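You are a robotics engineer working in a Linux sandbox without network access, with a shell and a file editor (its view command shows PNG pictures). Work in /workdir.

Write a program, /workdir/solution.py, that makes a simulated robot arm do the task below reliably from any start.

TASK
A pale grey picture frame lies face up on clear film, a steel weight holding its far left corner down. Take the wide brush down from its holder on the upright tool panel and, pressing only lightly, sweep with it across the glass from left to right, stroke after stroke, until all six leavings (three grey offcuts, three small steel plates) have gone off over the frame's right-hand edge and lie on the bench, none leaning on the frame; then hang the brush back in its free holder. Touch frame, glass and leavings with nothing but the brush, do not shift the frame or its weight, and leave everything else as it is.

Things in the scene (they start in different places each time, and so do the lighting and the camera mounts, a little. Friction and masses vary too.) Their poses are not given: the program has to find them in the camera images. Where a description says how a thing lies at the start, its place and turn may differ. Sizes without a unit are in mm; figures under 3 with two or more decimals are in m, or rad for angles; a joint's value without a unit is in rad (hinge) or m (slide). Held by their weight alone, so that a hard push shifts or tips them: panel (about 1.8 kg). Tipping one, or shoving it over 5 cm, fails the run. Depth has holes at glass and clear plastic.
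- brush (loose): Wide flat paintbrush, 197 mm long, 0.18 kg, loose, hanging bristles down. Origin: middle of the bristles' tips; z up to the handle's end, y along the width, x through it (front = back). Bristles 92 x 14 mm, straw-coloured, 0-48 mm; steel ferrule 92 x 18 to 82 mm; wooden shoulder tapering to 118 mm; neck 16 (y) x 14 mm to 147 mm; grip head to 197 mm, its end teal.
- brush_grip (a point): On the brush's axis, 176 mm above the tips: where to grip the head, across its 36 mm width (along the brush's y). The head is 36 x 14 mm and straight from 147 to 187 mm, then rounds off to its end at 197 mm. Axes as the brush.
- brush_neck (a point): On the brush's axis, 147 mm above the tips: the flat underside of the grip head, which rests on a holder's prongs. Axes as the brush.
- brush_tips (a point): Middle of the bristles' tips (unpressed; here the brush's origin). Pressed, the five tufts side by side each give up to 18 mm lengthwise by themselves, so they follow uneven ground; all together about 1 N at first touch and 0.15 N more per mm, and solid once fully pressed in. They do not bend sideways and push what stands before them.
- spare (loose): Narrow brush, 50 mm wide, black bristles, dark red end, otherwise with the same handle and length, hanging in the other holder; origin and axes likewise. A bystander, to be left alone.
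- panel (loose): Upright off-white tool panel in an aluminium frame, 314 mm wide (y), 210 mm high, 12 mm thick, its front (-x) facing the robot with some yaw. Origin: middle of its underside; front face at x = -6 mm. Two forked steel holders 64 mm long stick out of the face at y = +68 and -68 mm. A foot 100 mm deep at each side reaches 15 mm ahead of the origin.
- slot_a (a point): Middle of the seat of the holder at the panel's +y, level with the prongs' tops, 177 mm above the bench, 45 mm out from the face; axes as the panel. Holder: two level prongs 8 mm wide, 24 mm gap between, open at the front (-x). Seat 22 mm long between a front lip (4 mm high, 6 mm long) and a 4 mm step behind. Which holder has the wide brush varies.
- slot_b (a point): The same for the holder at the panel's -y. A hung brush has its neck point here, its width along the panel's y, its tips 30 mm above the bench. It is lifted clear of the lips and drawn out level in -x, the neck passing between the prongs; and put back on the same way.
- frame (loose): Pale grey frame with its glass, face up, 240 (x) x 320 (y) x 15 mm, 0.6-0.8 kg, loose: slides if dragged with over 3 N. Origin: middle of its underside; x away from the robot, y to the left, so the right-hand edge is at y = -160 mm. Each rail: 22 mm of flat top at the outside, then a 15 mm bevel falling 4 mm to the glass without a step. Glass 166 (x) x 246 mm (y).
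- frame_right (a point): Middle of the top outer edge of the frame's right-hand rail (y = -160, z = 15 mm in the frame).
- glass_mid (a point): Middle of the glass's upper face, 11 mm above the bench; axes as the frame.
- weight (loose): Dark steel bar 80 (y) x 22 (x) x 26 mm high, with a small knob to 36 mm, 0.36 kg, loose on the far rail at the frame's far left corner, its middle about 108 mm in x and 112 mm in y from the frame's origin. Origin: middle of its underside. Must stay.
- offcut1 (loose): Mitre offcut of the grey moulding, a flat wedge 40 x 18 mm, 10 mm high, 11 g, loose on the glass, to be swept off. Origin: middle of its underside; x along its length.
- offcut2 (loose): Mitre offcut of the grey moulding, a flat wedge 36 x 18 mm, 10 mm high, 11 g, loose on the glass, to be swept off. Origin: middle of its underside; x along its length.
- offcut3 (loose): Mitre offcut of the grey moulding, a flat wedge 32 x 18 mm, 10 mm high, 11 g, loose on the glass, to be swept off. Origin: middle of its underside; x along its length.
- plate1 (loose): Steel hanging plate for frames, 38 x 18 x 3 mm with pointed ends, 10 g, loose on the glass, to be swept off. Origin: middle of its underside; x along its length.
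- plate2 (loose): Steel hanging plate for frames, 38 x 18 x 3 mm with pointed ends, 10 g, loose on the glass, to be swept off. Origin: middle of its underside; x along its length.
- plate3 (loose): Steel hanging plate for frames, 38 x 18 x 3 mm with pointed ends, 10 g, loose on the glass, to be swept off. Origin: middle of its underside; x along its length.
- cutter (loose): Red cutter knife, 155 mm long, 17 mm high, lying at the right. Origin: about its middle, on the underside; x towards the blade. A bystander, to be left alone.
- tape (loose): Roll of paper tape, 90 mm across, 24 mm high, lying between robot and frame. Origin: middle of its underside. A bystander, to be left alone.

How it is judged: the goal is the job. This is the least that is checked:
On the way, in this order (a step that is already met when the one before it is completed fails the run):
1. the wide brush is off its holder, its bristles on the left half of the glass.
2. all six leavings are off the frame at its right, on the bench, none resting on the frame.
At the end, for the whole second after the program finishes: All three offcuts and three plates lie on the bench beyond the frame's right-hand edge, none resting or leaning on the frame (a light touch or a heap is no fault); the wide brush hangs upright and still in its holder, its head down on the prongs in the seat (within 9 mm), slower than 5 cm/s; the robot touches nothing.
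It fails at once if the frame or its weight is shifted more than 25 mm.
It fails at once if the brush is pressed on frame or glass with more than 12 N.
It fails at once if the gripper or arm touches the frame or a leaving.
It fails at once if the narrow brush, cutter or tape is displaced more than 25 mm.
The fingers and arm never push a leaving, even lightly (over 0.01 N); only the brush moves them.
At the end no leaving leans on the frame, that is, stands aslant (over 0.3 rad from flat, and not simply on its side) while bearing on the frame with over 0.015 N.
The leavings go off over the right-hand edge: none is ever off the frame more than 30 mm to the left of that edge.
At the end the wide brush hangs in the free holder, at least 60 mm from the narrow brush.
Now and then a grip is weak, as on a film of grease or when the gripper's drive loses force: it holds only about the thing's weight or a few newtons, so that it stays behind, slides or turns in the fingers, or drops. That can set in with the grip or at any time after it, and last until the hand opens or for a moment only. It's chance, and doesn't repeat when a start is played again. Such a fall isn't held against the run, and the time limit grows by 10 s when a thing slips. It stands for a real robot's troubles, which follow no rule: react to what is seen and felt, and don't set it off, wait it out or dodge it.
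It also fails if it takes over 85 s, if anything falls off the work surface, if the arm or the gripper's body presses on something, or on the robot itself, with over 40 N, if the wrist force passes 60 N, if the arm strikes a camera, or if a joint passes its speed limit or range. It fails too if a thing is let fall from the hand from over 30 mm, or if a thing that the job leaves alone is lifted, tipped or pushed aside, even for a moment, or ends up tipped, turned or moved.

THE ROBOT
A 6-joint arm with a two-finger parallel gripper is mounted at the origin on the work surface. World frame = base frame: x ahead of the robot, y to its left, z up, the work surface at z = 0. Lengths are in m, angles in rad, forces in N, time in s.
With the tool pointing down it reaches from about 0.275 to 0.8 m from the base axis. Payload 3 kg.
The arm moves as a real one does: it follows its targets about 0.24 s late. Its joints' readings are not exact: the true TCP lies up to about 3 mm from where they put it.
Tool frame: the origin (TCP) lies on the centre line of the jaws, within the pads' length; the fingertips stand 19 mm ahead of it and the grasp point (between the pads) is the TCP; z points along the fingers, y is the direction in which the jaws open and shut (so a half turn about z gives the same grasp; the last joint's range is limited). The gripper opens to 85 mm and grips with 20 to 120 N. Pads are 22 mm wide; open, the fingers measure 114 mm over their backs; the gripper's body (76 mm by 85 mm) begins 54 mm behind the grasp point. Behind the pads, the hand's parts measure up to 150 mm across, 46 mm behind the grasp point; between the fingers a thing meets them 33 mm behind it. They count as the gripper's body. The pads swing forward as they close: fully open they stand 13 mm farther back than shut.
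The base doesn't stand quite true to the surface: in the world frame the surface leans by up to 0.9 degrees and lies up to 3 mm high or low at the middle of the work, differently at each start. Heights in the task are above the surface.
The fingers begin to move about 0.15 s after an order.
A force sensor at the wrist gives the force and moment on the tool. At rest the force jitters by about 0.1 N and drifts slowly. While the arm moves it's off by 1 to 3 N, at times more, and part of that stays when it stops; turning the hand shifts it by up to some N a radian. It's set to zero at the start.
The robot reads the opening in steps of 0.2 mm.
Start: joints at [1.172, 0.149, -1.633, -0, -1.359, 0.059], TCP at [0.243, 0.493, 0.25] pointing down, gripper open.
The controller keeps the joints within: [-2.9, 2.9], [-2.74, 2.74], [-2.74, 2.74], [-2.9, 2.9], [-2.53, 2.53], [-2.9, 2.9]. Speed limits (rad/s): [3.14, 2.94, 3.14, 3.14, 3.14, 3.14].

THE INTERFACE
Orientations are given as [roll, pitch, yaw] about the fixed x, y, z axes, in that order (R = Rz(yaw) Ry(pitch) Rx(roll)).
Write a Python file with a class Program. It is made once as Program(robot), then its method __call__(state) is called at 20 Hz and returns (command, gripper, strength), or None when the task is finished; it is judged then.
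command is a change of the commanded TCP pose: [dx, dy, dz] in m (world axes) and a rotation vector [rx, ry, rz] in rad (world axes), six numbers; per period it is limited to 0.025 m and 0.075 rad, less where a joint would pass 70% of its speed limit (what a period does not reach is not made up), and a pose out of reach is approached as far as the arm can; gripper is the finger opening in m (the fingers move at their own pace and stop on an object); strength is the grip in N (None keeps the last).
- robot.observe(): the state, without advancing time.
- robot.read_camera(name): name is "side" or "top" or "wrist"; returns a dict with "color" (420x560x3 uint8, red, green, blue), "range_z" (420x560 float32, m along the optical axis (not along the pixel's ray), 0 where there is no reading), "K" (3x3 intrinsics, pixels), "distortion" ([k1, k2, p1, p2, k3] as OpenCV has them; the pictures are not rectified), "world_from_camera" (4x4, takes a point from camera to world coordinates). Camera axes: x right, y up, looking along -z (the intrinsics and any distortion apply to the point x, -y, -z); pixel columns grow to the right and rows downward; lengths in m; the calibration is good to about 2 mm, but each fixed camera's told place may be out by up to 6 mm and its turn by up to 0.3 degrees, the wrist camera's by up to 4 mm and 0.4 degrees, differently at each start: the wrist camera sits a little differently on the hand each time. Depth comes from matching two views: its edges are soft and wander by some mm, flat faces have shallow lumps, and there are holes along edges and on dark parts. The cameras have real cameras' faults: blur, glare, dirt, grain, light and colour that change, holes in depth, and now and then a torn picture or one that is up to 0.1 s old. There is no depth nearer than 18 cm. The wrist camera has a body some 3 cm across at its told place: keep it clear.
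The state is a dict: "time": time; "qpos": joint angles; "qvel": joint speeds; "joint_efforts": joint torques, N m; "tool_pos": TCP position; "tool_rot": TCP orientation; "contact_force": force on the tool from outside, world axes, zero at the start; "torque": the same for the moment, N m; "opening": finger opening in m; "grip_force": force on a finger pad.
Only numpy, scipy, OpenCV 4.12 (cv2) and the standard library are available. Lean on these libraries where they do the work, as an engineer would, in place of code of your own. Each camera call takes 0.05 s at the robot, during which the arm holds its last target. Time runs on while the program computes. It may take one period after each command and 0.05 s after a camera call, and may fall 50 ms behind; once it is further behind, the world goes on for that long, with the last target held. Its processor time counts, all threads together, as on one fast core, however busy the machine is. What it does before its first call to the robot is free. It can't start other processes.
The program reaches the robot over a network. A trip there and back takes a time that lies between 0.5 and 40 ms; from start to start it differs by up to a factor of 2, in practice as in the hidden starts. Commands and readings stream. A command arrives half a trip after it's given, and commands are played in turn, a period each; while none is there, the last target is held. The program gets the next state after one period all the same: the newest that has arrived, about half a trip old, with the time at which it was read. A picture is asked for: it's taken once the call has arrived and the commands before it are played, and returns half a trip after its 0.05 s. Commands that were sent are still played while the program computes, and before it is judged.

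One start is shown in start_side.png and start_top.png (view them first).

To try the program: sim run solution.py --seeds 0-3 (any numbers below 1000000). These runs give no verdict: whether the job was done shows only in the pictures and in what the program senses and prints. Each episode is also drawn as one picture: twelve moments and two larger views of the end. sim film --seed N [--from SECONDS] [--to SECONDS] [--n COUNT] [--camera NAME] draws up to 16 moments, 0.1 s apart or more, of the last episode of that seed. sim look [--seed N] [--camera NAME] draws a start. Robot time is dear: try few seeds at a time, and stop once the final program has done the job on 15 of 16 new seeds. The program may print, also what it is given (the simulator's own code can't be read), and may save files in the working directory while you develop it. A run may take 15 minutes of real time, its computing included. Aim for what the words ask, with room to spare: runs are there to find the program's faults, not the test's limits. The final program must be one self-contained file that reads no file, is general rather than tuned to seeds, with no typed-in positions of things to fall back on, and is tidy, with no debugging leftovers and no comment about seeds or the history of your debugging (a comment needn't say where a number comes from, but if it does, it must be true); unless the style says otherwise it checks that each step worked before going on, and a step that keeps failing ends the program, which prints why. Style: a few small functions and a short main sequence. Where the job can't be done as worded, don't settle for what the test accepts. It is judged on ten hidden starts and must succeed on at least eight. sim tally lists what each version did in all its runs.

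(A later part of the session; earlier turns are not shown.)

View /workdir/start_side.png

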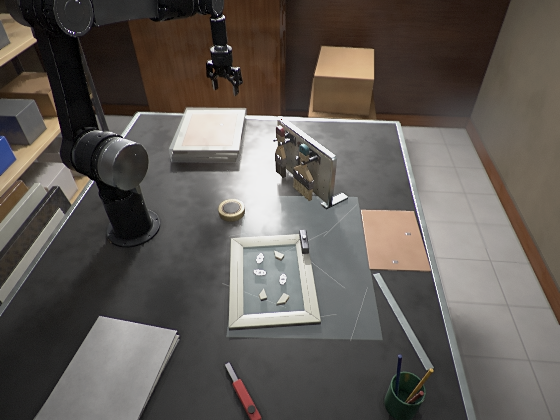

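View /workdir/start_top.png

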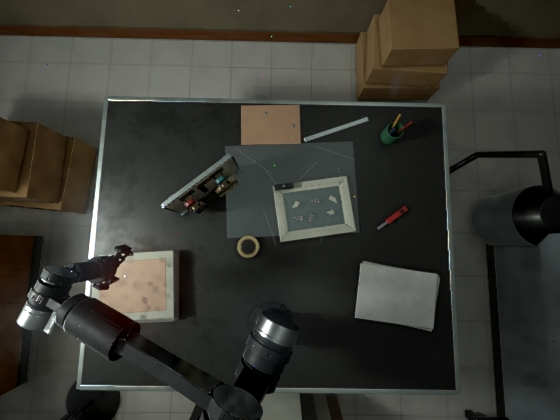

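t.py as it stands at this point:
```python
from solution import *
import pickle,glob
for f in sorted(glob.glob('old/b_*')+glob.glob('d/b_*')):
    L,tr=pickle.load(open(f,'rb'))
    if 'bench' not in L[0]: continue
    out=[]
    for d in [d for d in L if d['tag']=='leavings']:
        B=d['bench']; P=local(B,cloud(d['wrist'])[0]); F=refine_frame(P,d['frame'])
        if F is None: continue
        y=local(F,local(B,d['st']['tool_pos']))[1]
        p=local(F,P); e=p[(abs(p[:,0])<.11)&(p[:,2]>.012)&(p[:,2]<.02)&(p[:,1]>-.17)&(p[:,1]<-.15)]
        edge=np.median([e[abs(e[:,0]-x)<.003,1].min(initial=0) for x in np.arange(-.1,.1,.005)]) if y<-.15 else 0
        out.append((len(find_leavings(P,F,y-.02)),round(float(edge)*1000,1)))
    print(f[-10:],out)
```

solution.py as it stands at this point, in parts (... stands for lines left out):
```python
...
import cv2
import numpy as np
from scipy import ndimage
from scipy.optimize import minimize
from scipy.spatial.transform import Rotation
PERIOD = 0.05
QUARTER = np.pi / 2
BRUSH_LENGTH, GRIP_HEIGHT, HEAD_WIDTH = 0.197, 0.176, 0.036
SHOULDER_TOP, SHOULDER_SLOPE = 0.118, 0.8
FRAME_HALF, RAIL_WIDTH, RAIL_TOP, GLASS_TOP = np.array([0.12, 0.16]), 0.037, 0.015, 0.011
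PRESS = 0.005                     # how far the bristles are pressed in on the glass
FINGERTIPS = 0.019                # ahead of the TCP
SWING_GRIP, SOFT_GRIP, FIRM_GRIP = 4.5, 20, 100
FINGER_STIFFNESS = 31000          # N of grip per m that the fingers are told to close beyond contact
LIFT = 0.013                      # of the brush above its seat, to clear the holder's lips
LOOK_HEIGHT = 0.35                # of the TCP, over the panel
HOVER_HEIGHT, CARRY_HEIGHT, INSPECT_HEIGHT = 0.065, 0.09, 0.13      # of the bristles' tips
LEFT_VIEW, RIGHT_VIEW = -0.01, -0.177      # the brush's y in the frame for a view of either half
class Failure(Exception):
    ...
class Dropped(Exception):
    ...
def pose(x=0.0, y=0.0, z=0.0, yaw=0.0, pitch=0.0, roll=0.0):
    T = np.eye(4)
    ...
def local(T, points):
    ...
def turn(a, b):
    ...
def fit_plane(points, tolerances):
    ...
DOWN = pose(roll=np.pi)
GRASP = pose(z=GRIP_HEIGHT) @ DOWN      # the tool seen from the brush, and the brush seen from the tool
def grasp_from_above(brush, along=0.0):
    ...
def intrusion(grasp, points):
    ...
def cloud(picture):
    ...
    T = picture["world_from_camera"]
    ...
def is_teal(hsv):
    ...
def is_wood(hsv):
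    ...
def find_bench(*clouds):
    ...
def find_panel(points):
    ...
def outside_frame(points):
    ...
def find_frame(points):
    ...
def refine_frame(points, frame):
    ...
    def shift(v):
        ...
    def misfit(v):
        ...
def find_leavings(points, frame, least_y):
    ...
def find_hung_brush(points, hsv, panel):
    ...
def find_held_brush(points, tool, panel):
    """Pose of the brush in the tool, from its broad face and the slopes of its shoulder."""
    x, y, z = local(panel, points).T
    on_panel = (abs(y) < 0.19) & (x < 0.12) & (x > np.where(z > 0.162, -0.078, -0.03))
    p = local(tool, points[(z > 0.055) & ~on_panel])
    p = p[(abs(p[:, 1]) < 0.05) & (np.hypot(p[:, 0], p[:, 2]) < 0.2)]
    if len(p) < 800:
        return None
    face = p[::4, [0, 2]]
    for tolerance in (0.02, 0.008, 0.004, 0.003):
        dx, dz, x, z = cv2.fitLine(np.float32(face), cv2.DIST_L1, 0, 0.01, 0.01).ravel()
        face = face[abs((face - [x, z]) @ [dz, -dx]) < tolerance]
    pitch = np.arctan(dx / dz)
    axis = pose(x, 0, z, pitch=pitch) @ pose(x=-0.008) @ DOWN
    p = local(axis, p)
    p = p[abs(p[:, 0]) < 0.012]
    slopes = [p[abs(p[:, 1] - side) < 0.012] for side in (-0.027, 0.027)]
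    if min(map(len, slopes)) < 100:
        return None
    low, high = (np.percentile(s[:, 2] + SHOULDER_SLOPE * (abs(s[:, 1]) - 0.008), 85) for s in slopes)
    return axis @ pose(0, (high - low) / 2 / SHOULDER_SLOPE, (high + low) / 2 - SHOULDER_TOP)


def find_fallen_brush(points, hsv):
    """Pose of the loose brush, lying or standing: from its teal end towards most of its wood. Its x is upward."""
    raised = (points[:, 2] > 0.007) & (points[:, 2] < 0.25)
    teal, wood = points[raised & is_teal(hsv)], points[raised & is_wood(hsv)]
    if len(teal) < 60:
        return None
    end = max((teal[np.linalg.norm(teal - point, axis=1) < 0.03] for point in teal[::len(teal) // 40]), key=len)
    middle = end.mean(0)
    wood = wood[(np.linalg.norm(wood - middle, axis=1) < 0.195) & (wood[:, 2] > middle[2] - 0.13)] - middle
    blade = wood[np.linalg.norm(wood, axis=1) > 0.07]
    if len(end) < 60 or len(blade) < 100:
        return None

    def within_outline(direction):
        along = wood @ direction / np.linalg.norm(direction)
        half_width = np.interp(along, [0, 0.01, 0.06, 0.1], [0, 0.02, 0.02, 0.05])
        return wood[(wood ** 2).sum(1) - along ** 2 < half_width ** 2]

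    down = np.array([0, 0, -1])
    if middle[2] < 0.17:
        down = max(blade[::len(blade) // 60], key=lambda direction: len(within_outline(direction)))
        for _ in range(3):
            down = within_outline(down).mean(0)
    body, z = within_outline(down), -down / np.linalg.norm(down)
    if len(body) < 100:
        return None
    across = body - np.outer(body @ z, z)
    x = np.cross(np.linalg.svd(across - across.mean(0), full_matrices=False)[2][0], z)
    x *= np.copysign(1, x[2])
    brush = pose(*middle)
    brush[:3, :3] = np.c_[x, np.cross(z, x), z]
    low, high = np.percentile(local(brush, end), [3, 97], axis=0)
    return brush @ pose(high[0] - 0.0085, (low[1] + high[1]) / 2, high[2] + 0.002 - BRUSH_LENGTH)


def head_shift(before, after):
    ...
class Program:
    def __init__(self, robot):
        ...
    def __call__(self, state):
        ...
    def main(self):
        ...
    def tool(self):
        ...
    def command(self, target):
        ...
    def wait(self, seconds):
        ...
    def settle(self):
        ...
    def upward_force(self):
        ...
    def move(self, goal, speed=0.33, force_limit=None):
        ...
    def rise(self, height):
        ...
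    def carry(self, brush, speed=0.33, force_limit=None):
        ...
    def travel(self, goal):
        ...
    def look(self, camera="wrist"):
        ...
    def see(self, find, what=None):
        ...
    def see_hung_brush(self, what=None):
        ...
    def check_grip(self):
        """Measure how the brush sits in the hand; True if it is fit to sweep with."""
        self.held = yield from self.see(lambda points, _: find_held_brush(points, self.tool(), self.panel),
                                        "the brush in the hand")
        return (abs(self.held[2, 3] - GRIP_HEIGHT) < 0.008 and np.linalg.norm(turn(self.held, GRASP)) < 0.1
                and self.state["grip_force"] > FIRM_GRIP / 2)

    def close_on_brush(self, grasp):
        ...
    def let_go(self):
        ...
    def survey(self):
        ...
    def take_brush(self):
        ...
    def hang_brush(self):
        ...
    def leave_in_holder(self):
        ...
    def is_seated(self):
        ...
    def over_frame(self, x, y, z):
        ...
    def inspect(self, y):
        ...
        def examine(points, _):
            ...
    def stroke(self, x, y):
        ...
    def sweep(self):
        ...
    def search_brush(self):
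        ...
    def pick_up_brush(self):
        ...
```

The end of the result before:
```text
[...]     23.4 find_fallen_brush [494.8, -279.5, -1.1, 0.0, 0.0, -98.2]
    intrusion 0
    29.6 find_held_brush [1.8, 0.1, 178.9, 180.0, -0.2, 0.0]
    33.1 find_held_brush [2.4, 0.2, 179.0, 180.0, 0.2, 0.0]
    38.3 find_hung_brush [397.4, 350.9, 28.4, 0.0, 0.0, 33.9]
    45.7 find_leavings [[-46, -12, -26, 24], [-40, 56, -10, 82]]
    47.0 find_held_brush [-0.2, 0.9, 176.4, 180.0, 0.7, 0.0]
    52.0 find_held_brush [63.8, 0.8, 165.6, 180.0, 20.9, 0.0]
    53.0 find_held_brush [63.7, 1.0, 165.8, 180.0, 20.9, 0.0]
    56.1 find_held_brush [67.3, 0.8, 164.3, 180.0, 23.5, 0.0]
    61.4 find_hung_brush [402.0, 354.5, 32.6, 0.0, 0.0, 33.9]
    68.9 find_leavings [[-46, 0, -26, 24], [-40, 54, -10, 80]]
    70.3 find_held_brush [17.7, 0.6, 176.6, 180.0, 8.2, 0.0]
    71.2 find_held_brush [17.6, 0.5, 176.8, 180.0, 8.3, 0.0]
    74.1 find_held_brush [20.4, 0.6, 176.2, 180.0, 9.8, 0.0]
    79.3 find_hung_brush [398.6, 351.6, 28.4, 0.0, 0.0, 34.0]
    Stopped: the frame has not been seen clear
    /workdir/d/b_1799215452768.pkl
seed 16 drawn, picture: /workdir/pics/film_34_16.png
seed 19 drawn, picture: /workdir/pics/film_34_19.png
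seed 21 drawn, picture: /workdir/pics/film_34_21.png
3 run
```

```bash
cd /workdir; cat > t.py <<'E'
from solution import *
import pickle,glob,show
def tl(st): r,p,y=st['tool_rot']; return pose(*st['tool_pos'],y,p,r)
ims=[];pics=[]
for k,t in (('452768',56.1),('419025',43.4),('263607',40.0),('213695',40.0)):
    L,tr=pickle.load(open(glob.glob('*/b_*%s*'%k)[0],'rb'))
    i=min(range(len(L)),key=lambda i:abs(L[i]['st']['time']-t)); d=L[i]
    B=d['bench']; tool=np.linalg.inv(B)@tl(d['st']); P=local(B,cloud(d['wrist'])[0])-tool[:3,:3]@d['err']; H=find_held_brush(P,tool,d['panel']); T=tool@H
    print(k,'grip point in tool',((H@GRASP)[:3,3]*1000).round(1),np.degrees(turn(GRASP,H)).round(1),d['err'], 'after',(local(d['seat'],L[i+2]['seat'][:3,3])))
    p=local(T,P); p=p[(abs(p[:,1])<.06)&(p[:,2]>-.02)&(abs(p[:,0])<.03)]
    im=np.zeros((700,560,3),np.uint8)
    cv2.polylines(im,[np.int32([(y*4+200,600-z*4) for y,z in ((-8,147),(-8,118),(-46,82),(-46,0),(46,0),(46,82),(8,118),(8,147))])],False,(0,0,255))
    cv2.polylines(im,[np.int32([(y*4+470,600-z*4) for y,z in ((7,147),(7,82),(9,82),(9,48),(7,48),(7,0),(-7,0))])],False,(0,0,255))
    im[np.int32(600-p[:,2]*4000).clip(0,699),np.int32(p[:,1]*4000+200).clip(0,559)]=255; im[np.int32(600-p[:,2]*4000).clip(0,699),np.int32(p[:,0]*4000+470).clip(0,559)]=255
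    ims.append(np.vstack([im,show.lab(d),show.lab(L[i+1])]))
    S=B@d['seat']
    for r in tr[(tr[:,0]>t+1.2)&(tr[:,0]<t+4)][::4]:
        T=np.linalg.inv(S)@pose(*r[1:4],r[23],r[22],r[21])@H@pose(z=.147); print('  ',r[0].round(2),(T[:3,3]*1000).round(1),(r[7:10]@S[:3,:3]).round(1),r[13],r[14].round())
cv2.imwrite('pics/a.png',np.hstack(ims))
E
python3 t.py
```

View /workdir/pics/a.png

```text
452768 grip point in tool [-3.   0.8  3. ] [ 0.  23.5  0. ] [ 0.00146522 -0.00011567  0.        ] after [0. 0. 0.]
   57.34 [-4.46e+01  1.00e-01  1.61e+02] [-0.5 -0.5 -1.5] 0.034354 102.0
   57.54 [-39.9   0.4 160.6] [-0.4 -0.4 -1.6] 0.034354 102.0
   57.74 [-30.1   0.8 160.1] [-0.2 -0.1 -2.3] 0.034354 102.0
   57.94 [-20.2   0.9 160.3] [-0.7  0.2 -2.2] 0.034354 102.0
   58.14 [ -9.6   1.2 160.3] [-0.2 -0.5 -1.9] 0.034354 102.0
   58.34 [ -2.4   0.8 160.2] [-0.4 -0.1 -1.5] 0.034354 102.0
   58.54 [ -0.6   0.3 159.3] [-0.4 -0.4 -1.6] 0.034354 102.0
   58.74 [-4.000e-01  1.000e-01  1.574e+02] [-0.7  0.1 -1.4] 0.034354 102.0
   58.94 [  2.    0.4 153.8] [-0.4 -0.6 -1.4] 0.034354 102.0
   59.14 [  0.7   0.2 150.9] [-0.1  0.1  4.2] 0.034354 102.0
   59.34 [  0.3   0.2 150.7] [-0.3  0.7  7. ] 0.034354 103.0
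   59.54 [  0.3   0.2 150.7] [-0.4  0.8  7.1] 0.034354 103.0
   59.74 [  0.4   0.2 149.8] [-0.3 -0.4  0.2] 0.05597 0.0
   59.94 [4.000e-01 1.000e-01 1.497e+02] [-0.2 -0.4  0.3] 0.05597 0.0
419025 grip point in tool [ 4.9 -1.2  7.5] [  0.  -10.5   0. ] [ 0.00143044 -0.00062478  0.        ] after [0. 0. 0.]
   44.62 [-44.6   0.2 160.3] [-0.3 -0.1 -1.4] 0.033196 100.0
   44.82 [-41.6   0.7 156.9] [-0.5 -0.7 -1.6] 0.033196 100.0
   45.02 [-2.81e+01 -1.00e-01  1.60e+02] [-0.  -0.1 -1.2] 0.033196 100.0
   45.22 [-17.5   0.  160.3] [-0.2  0.1 -1.5] 0.033196 100.0
   45.42 [ -7.1   0.  160.4] [ 0.4 -0.4 -1.5] 0.033196 100.0
   45.62 [-1.400e+00  1.000e-01  1.601e+02] [ 0.  -0.2 -1.8] 0.033196 100.0
   45.82 [ -0.7   0.2 158.7] [ 0.  -0.1 -1.6] 0.033196 100.0
   46.02 [ 1.100e+00 -1.000e-01  1.567e+02] [-0.2 -0.2 -1.7] 0.033196 100.0
   46.22 [  1.6  -0.2 152.9] [-0.   0.3 -1.7] 0.033196 100.0
   46.42 [  1.6  -0.3 151.8] [-1.   0.3  6.7] 0.033196 101.0
   46.62 [  1.7  -0.3 151.8] [-0.8  0.2  6.6] 0.033196 101.0
   46.82 [  1.5  -0.3 151.6] [ 0.   0.1 -0.3] 0.03667 0.0
   47.02 [  0.3  -0.  150.1] [-0.1  0.  -0.1] 0.05597 0.0
   47.22 [  0.2  -0.  150. ] [ 0.1 -0.   0. ] 0.05597 0.0
263607 grip point in tool [ 4.4 -0.   3.9] [  0.  -17.5   0. ] [-0.0002633  0.0009258  0.       ] after [0. 0. 0.]
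   41.24 [-44.4   0.  160.5] [-0.4  0.3 -1.5] 0.032617 100.0
   41.44 [-42.2   1.2 156.3] [-0.6  0.4 -2.1] 0.032617 99.0
   41.64 [-29.5   0.9 159.4] [-0.1  0.7 -2.1] 0.032617 100.0
   41.84 [-17.9   1.4 160. ] [-0.6  0.6 -2.3] 0.032617 100.0
   42.04 [ -7.3   0.6 160.3] [-0.5 -0.  -1.7] 0.032617 100.0
   42.24 [ -1.4   0.4 160.1] [-0.   0.6 -1.8] 0.032617 100.0
   42.44 [2.00e-01 1.00e-01 1.59e+02] [-0.3  0.1 -2. ] 0.032617 100.0
   42.64 [  2.7  -0.6 157.5] [-0.1  0.3 -1.8] 0.032617 100.0
   42.84 [  1.7  -0.4 152.8] [-0.5  0.7 -2.4] 0.032617 100.0
   43.04 [  1.1  -0.3 150.9] [-0.6  0.4  1.8] 0.032617 100.0
   43.24 [  1.1  -0.3 150.7] [-1.5  0.1  6.4] 0.032617 101.0
   43.44 [  0.9  -0.3 150.5] [-0.4  0.3 -0.7] 0.036284000000000004 1.0
   43.64 [ 3.000e-01 -1.000e-01  1.497e+02] [-0.   0.3 -0. ] 0.05597 0.0
   43.84 [ 3.000e-01 -1.000e-01  1.497e+02] [ 0.   0.3 -0.1] 0.05597 0.0
213695 grip point in tool [-14.5   0.5   8.2] [-0. 23.  0.] [-0.00171357  0.00031909  0.        ] after [0. 0. 0.]
   41.24 [-44.3   0.2 160.6] [ 0.2  0.  -1.8] 0.032617 99.0
   41.44 [-38.4   0.6 158.6] [ 0.  -0.1 -1.8] 0.032617 99.0
   41.64 [-28.5   0.7 160.1] [-0.1 -0.8 -1.3] 0.032617 99.0
   41.84 [-17.6   0.9 160.1] [ 0.1 -0.1 -1.9] 0.032617 99.0
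   42.04 [ -7.1   1.  159.9] [ 0.2 -0.  -2. ] 0.032617 99.0
   42.24 [ -1.5   0.9 159.6] [ 0.  -0.2 -1.3] 0.032617 99.0
   42.44 [ -0.7   0.9 158.7] [ 0.2 -0.2 -1.7] 0.032617 99.0
   42.64 [  0.3   0.4 157.5] [ 0.2 -0.3 -1.4] 0.032617 100.0
   42.84 [  0.5   0.5 152.3] [-0.  -0.3 -2. ] 0.032617 99.0
   43.04 [  0.3   0.3 150.2] [ 0.1  0.2 -1.5] 0.032617 99.0
   43.24 [  0.2   0.3 149.8] [ 0.1 -0.1 -1.6] 0.032617 99.0
   43.44 [  0.2   0.2 149.6] [ 0.4  0.  -0.6] 0.036284000000000004 1.0
   43.64 [  0.2   0.3 149.6] [ 0.1 -0.1  0.2] 0.05597 0.0
   43.84 [  0.2   0.2 149.6] [ 0.1 -0.1  0.2] 0.05597 0.0
```

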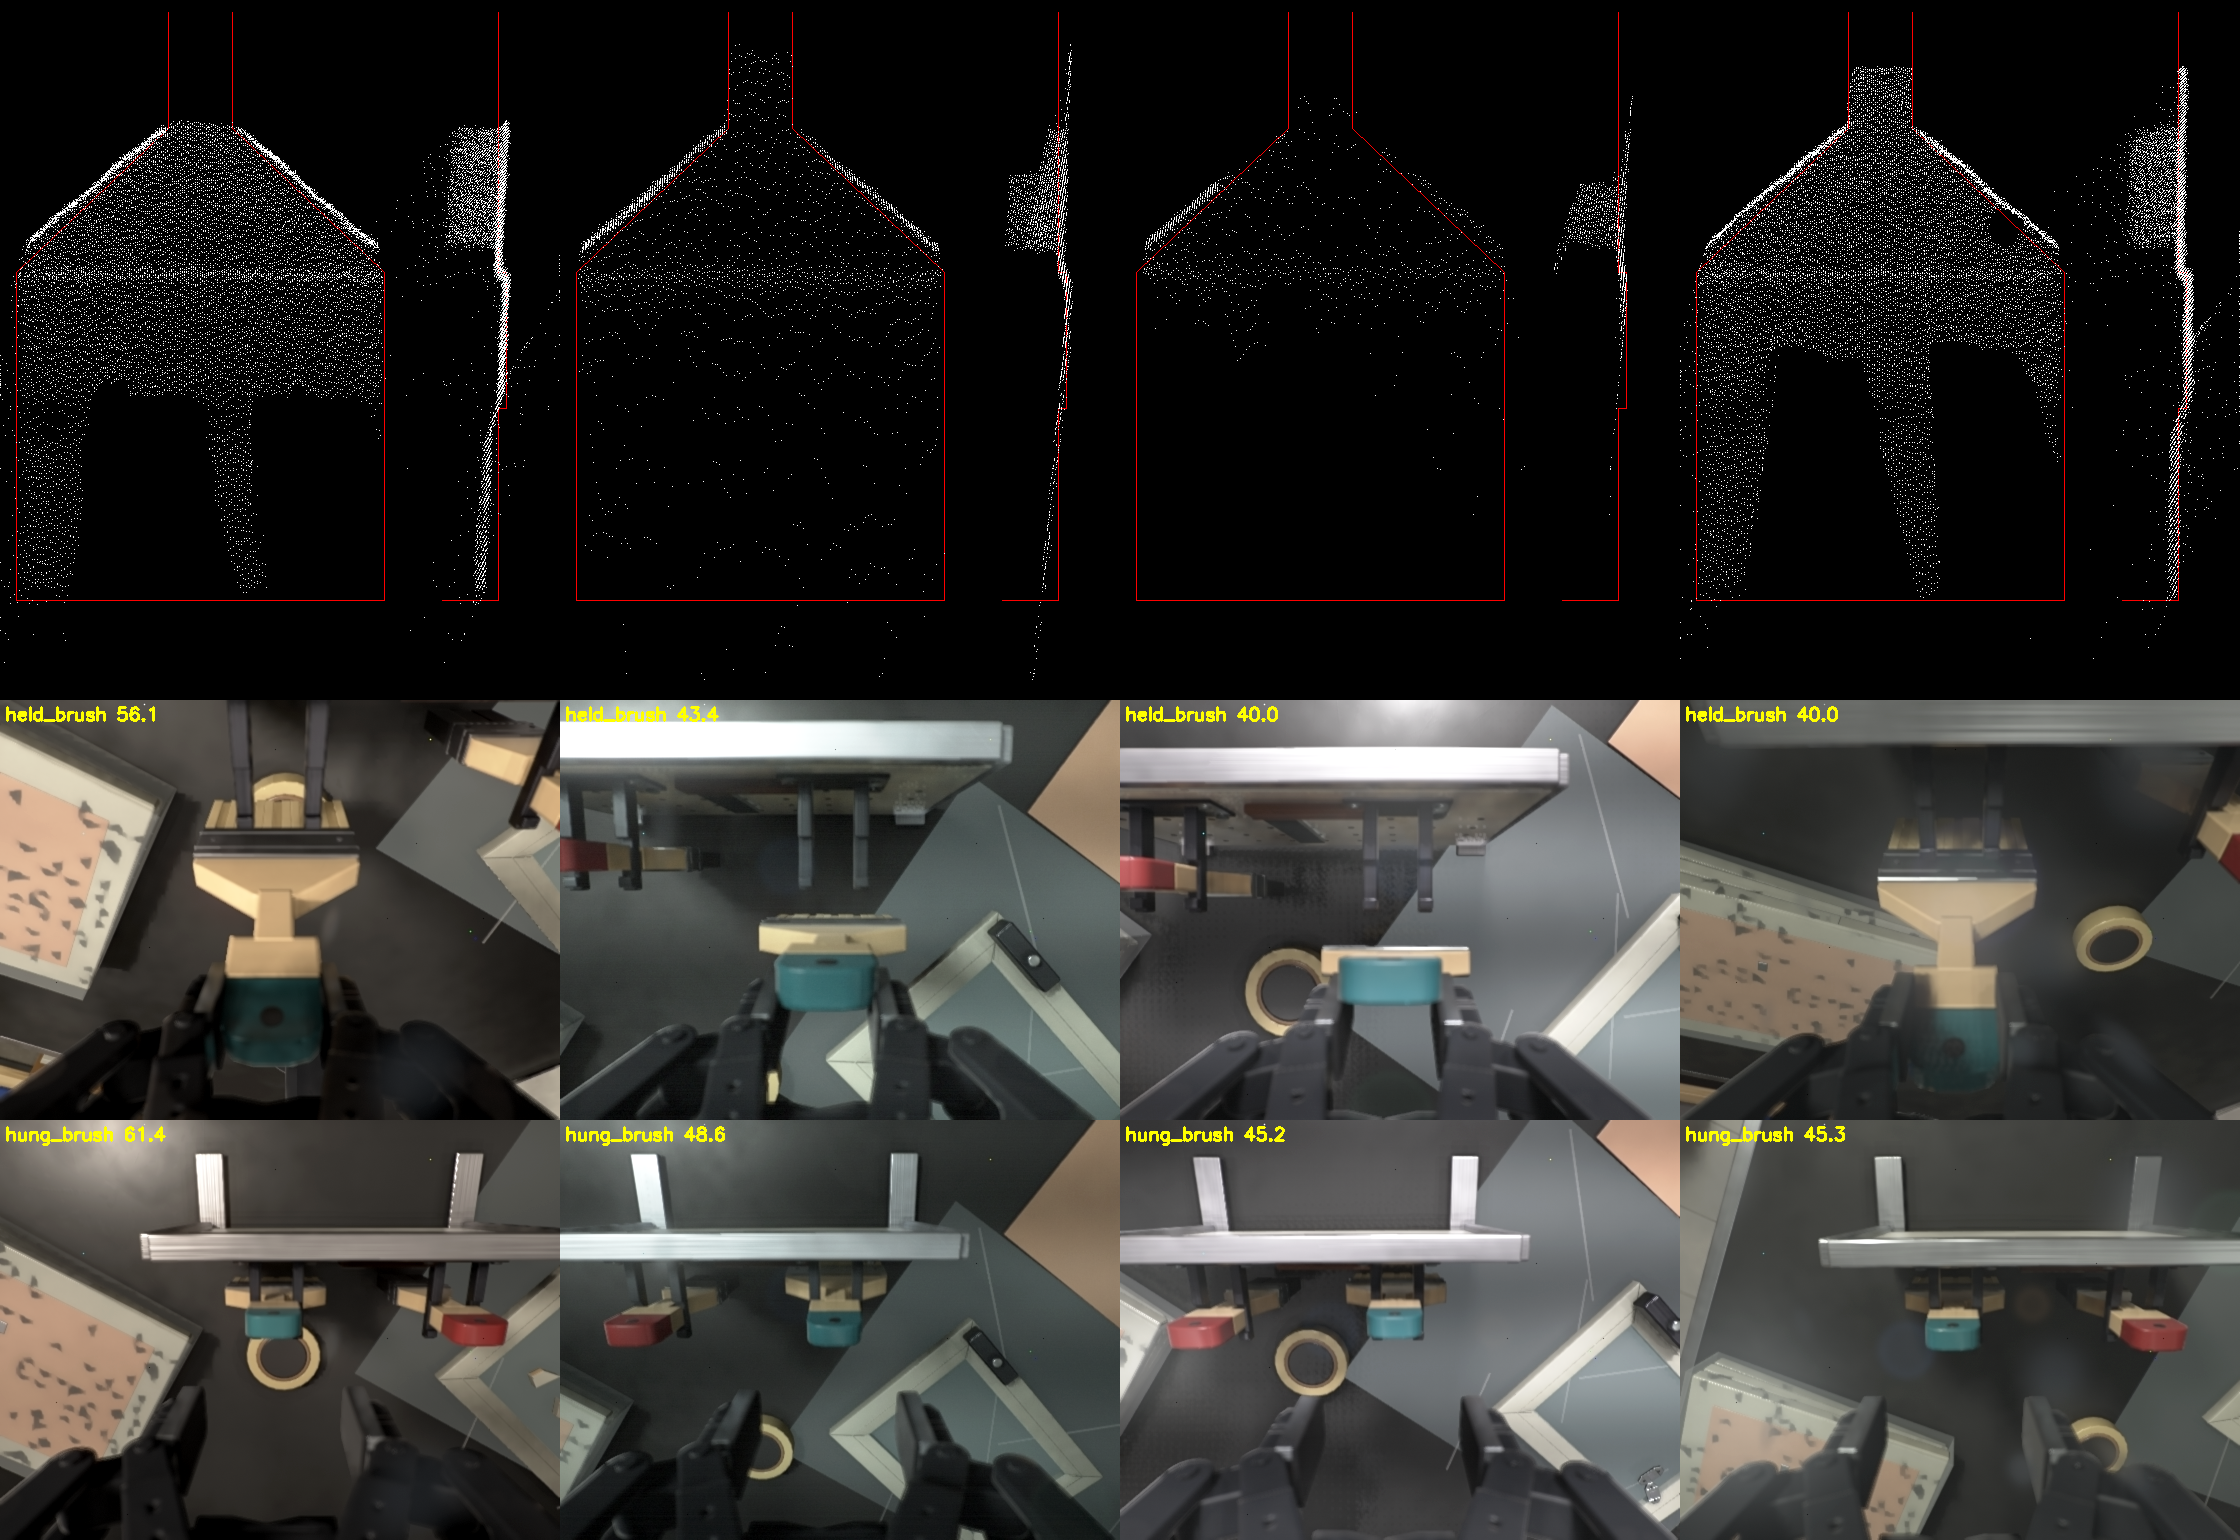

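```bash
cd /workdir; python3 - <<'E'
s=open('solution.py').read()
a=s.index("    face = p[::4, [0, 2]]"); b=s.index("def find_fallen_brush")
s=s[:a]+'''    line = np.float32(p[::4, [0, 2]])
    for tolerance in (0.02, 0.008, 0.004):
        dx, dz, x, z = cv2.fitLine(line, cv2.DIST_L1, 0, 0.01, 0.01).ravel()
        line = line[abs((line - [x, z]) @ [dz, -dx]) < tolerance]
    brush = pose(x, 0, z, pitch=np.arctan2(dx * np.sign(dz), abs(dz))) @ pose(x=-0.008) @ DOWN
    for tolerance in (0.006, 0.003):
        x, y, z = local(brush, p).T
        slopes = [(abs(x) < 0.012) & (abs(y - side) < 0.012) for side in (-0.027, 0.027)]
        if min(side.sum() for side in slopes) < 60:
            return None
        low, high = (np.percentile((z + SHOULDER_SLOPE * (abs(y) - 0.008))[side], 85) for side in slopes)
        brush = brush @ pose(0, (high - low) / 2 / SHOULDER_SLOPE, (high + low) / 2 - SHOULDER_TOP)
        x, y, z = local(brush, p).T
        x = x - np.interp(z, [0.04, 0.055, 0.08, 0.084], [0.007, 0.009, 0.009, 0.007])
        face = (abs(x) < tolerance) & (z > 0.005) & (abs(y) < np.interp(z, [0.082, 0.114], [0.042, 0.006]))
        if face.sum() < 100:
            return None
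        pitch, offset = np.polyfit(z[face], x[face], 1)
        brush = brush @ pose(offset, pitch=pitch)
    return brush


'''+s[b:]
s=s.replace("np.linalg.norm(turn(self.held, GRASP)) < 0.1\n","np.linalg.norm(turn(self.held, GRASP)) < 0.17\n")
open('solution.py','w').write(s)
E
python3 t.py | grep grip; cat > t2.py <<'E'
from solution import *
import pickle,glob,time
def tl(st): r,p,y=st['tool_rot']; return pose(*st['tool_pos'],y,p,r)
for f in sorted(glob.glob('*/b_*'))[-12:]:
    L,tr=pickle.load(open(f,'rb'))
    if 'bench' not in L[0]: continue
    out=[]
    for d in L:
        if d['tag']!='held_brush': continue
        B=d['bench']; tool=np.linalg.inv(B)@tl(d['st']); P=local(B,cloud(d['wrist'])[0])-tool[:3,:3]@d['err']; H=find_held_brush(P,tool,d['panel'])
        out.append('None' if H is None else '%.1f,%.1f/%.1f'%(*(H@GRASP)[[0,2],3]*1000,np.degrees(turn(GRASP,H))[1]))
    print(f[-10:],*out)
E
python3 t2.py
```

View /workdir/pics/a.png

```text
452768 grip point in tool [1.4 0.8 1.1] [ 0.  20.6  0. ] [ 0.00146522 -0.00011567  0.        ] after [0. 0. 0.]
419025 grip point in tool [ 9.3 -1.2  8.3] [ -0. -13.   0.] [ 0.00143044 -0.00062478  0.        ] after [0. 0. 0.]
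263607 grip point in tool [10.9 -0.3  5.9] [ -0.  -21.5   0. ] [-0.0002633  0.0009258  0.       ] after [0. 0. 0.]
213695 grip point in tool [-12.5   0.5   7.3] [ 0.  22.1  0. ] [-0.00171357  0.00031909  0.        ] after [0. 0. 0.]
546743.pkl 0.7,0.3/0.2 0.9,0.2/0.2 0.9,0.3/0.2 0.9,0.3/1.1 0.9,0.3/1.1 1.0,0.2/1.1
594642.pkl -0.7,0.5/-0.0 -5.4,18.1/12.1 -5.5,18.3/12.5 3.3,0.5/-0.7 3.1,0.4/-0.5 3.5,0.5/-0.6 3.3,0.5/-0.6 3.3,0.4/-0.5 3.3,0.5/-0.5
832976.pkl -0.1,0.5/-0.0 -0.3,0.4/0.1 -0.2,0.4/0.2 -0.2,0.3/0.1 -0.4,0.5/0.2 -0.3,0.4/0.4 -0.1,0.5/0.4 -0.1,0.4/0.3
833017.pkl -0.7,0.3/0.2 -0.7,-0.0/0.2 -0.6,0.2/0.3 -1.0,0.4/0.3 -0.9,0.3/0.2 -1.0,0.1/0.4 -0.5,0.2/0.3 -0.6,0.2/0.2
869338.pkl -0.7,0.4/0.1 -0.6,0.2/-0.0 -1.0,0.3/0.1 -0.6,0.2/0.2 -1.0,0.5/0.3 -0.7,0.2/0.2 -0.8,0.5/0.2 -0.6,0.2/0.2 -0.7,0.3/0.3 -0.5,0.1/0.1 -1.0,0.4/0.4 -0.7,0.2/0.2 -0.7,0.3/0.2 -0.8,0.2/0.2 -0.4,0.4/0.2 -0.3,0.4/0.2
980322.pkl -0.9,0.7/0.3 -1.1,0.4/0.6 -1.2,0.4/0.7 -0.9,0.4/0.6 -1.2,0.4/0.5 -0.9,0.5/0.6 -15.4,11.1/10.0
012470.pkl -7.4,22.5/0.7 -7.1,22.5/0.8 -0.8,0.7/-0.2 -0.5,0.7/0.1 -0.4,0.7/0.2 -0.2,0.8/0.5 -0.2,0.8/0.7 -0.3,0.8/0.6
014176.pkl -0.2,3.3/0.2 -0.4,3.4/0.3 -0.8,0.5/0.0 -0.9,0.4/0.6 -1.0,0.5/0.7 -1.3,0.4/1.3 -0.8,0.4/1.1 -1.1,0.5/1.2
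047079.pkl 7.5,19.7/-1.1 7.7,19.8/-1.2 -0.1,0.4/-0.2 -0.1,0.4/0.0 -0.1,0.3/0.0 0.1,0.3/-0.0 -0.2,0.3/-0.1 0.3,0.5/-0.2
213695.pkl -0.2,0.6/-0.3 -0.7,0.5/0.6 -0.3,0.4/0.4 -12.1,7.5/21.4 -12.5,7.3/22.1 -0.4,0.3/-0.2 -0.7,0.2/0.3 -0.6,0.1/0.4 -0.7,0.3/0.3
225268.pkl -0.7,0.7/0.1 -0.9,0.7/0.4 -0.9,0.7/0.5 -11.0,9.7/13.9 -11.4,9.9/14.6 -1.0,0.7/0.5 -1.2,0.7/1.3 -1.1,0.7/1.4 -1.3,0.7/1.4
263607.pkl -0.5,0.7/-0.1 -0.8,0.6/0.3 -0.7,0.6/0.4 11.2,5.3/-21.2 10.9,5.9/-21.5 -6.2,2.9/7.0 -6.2,2.8/7.0 -6.6,2.7/7.3 0.3,2.6/0.0 0.2,2.7/0.2 0.4,2.6/0.2 0.5,2.6/0.2
```

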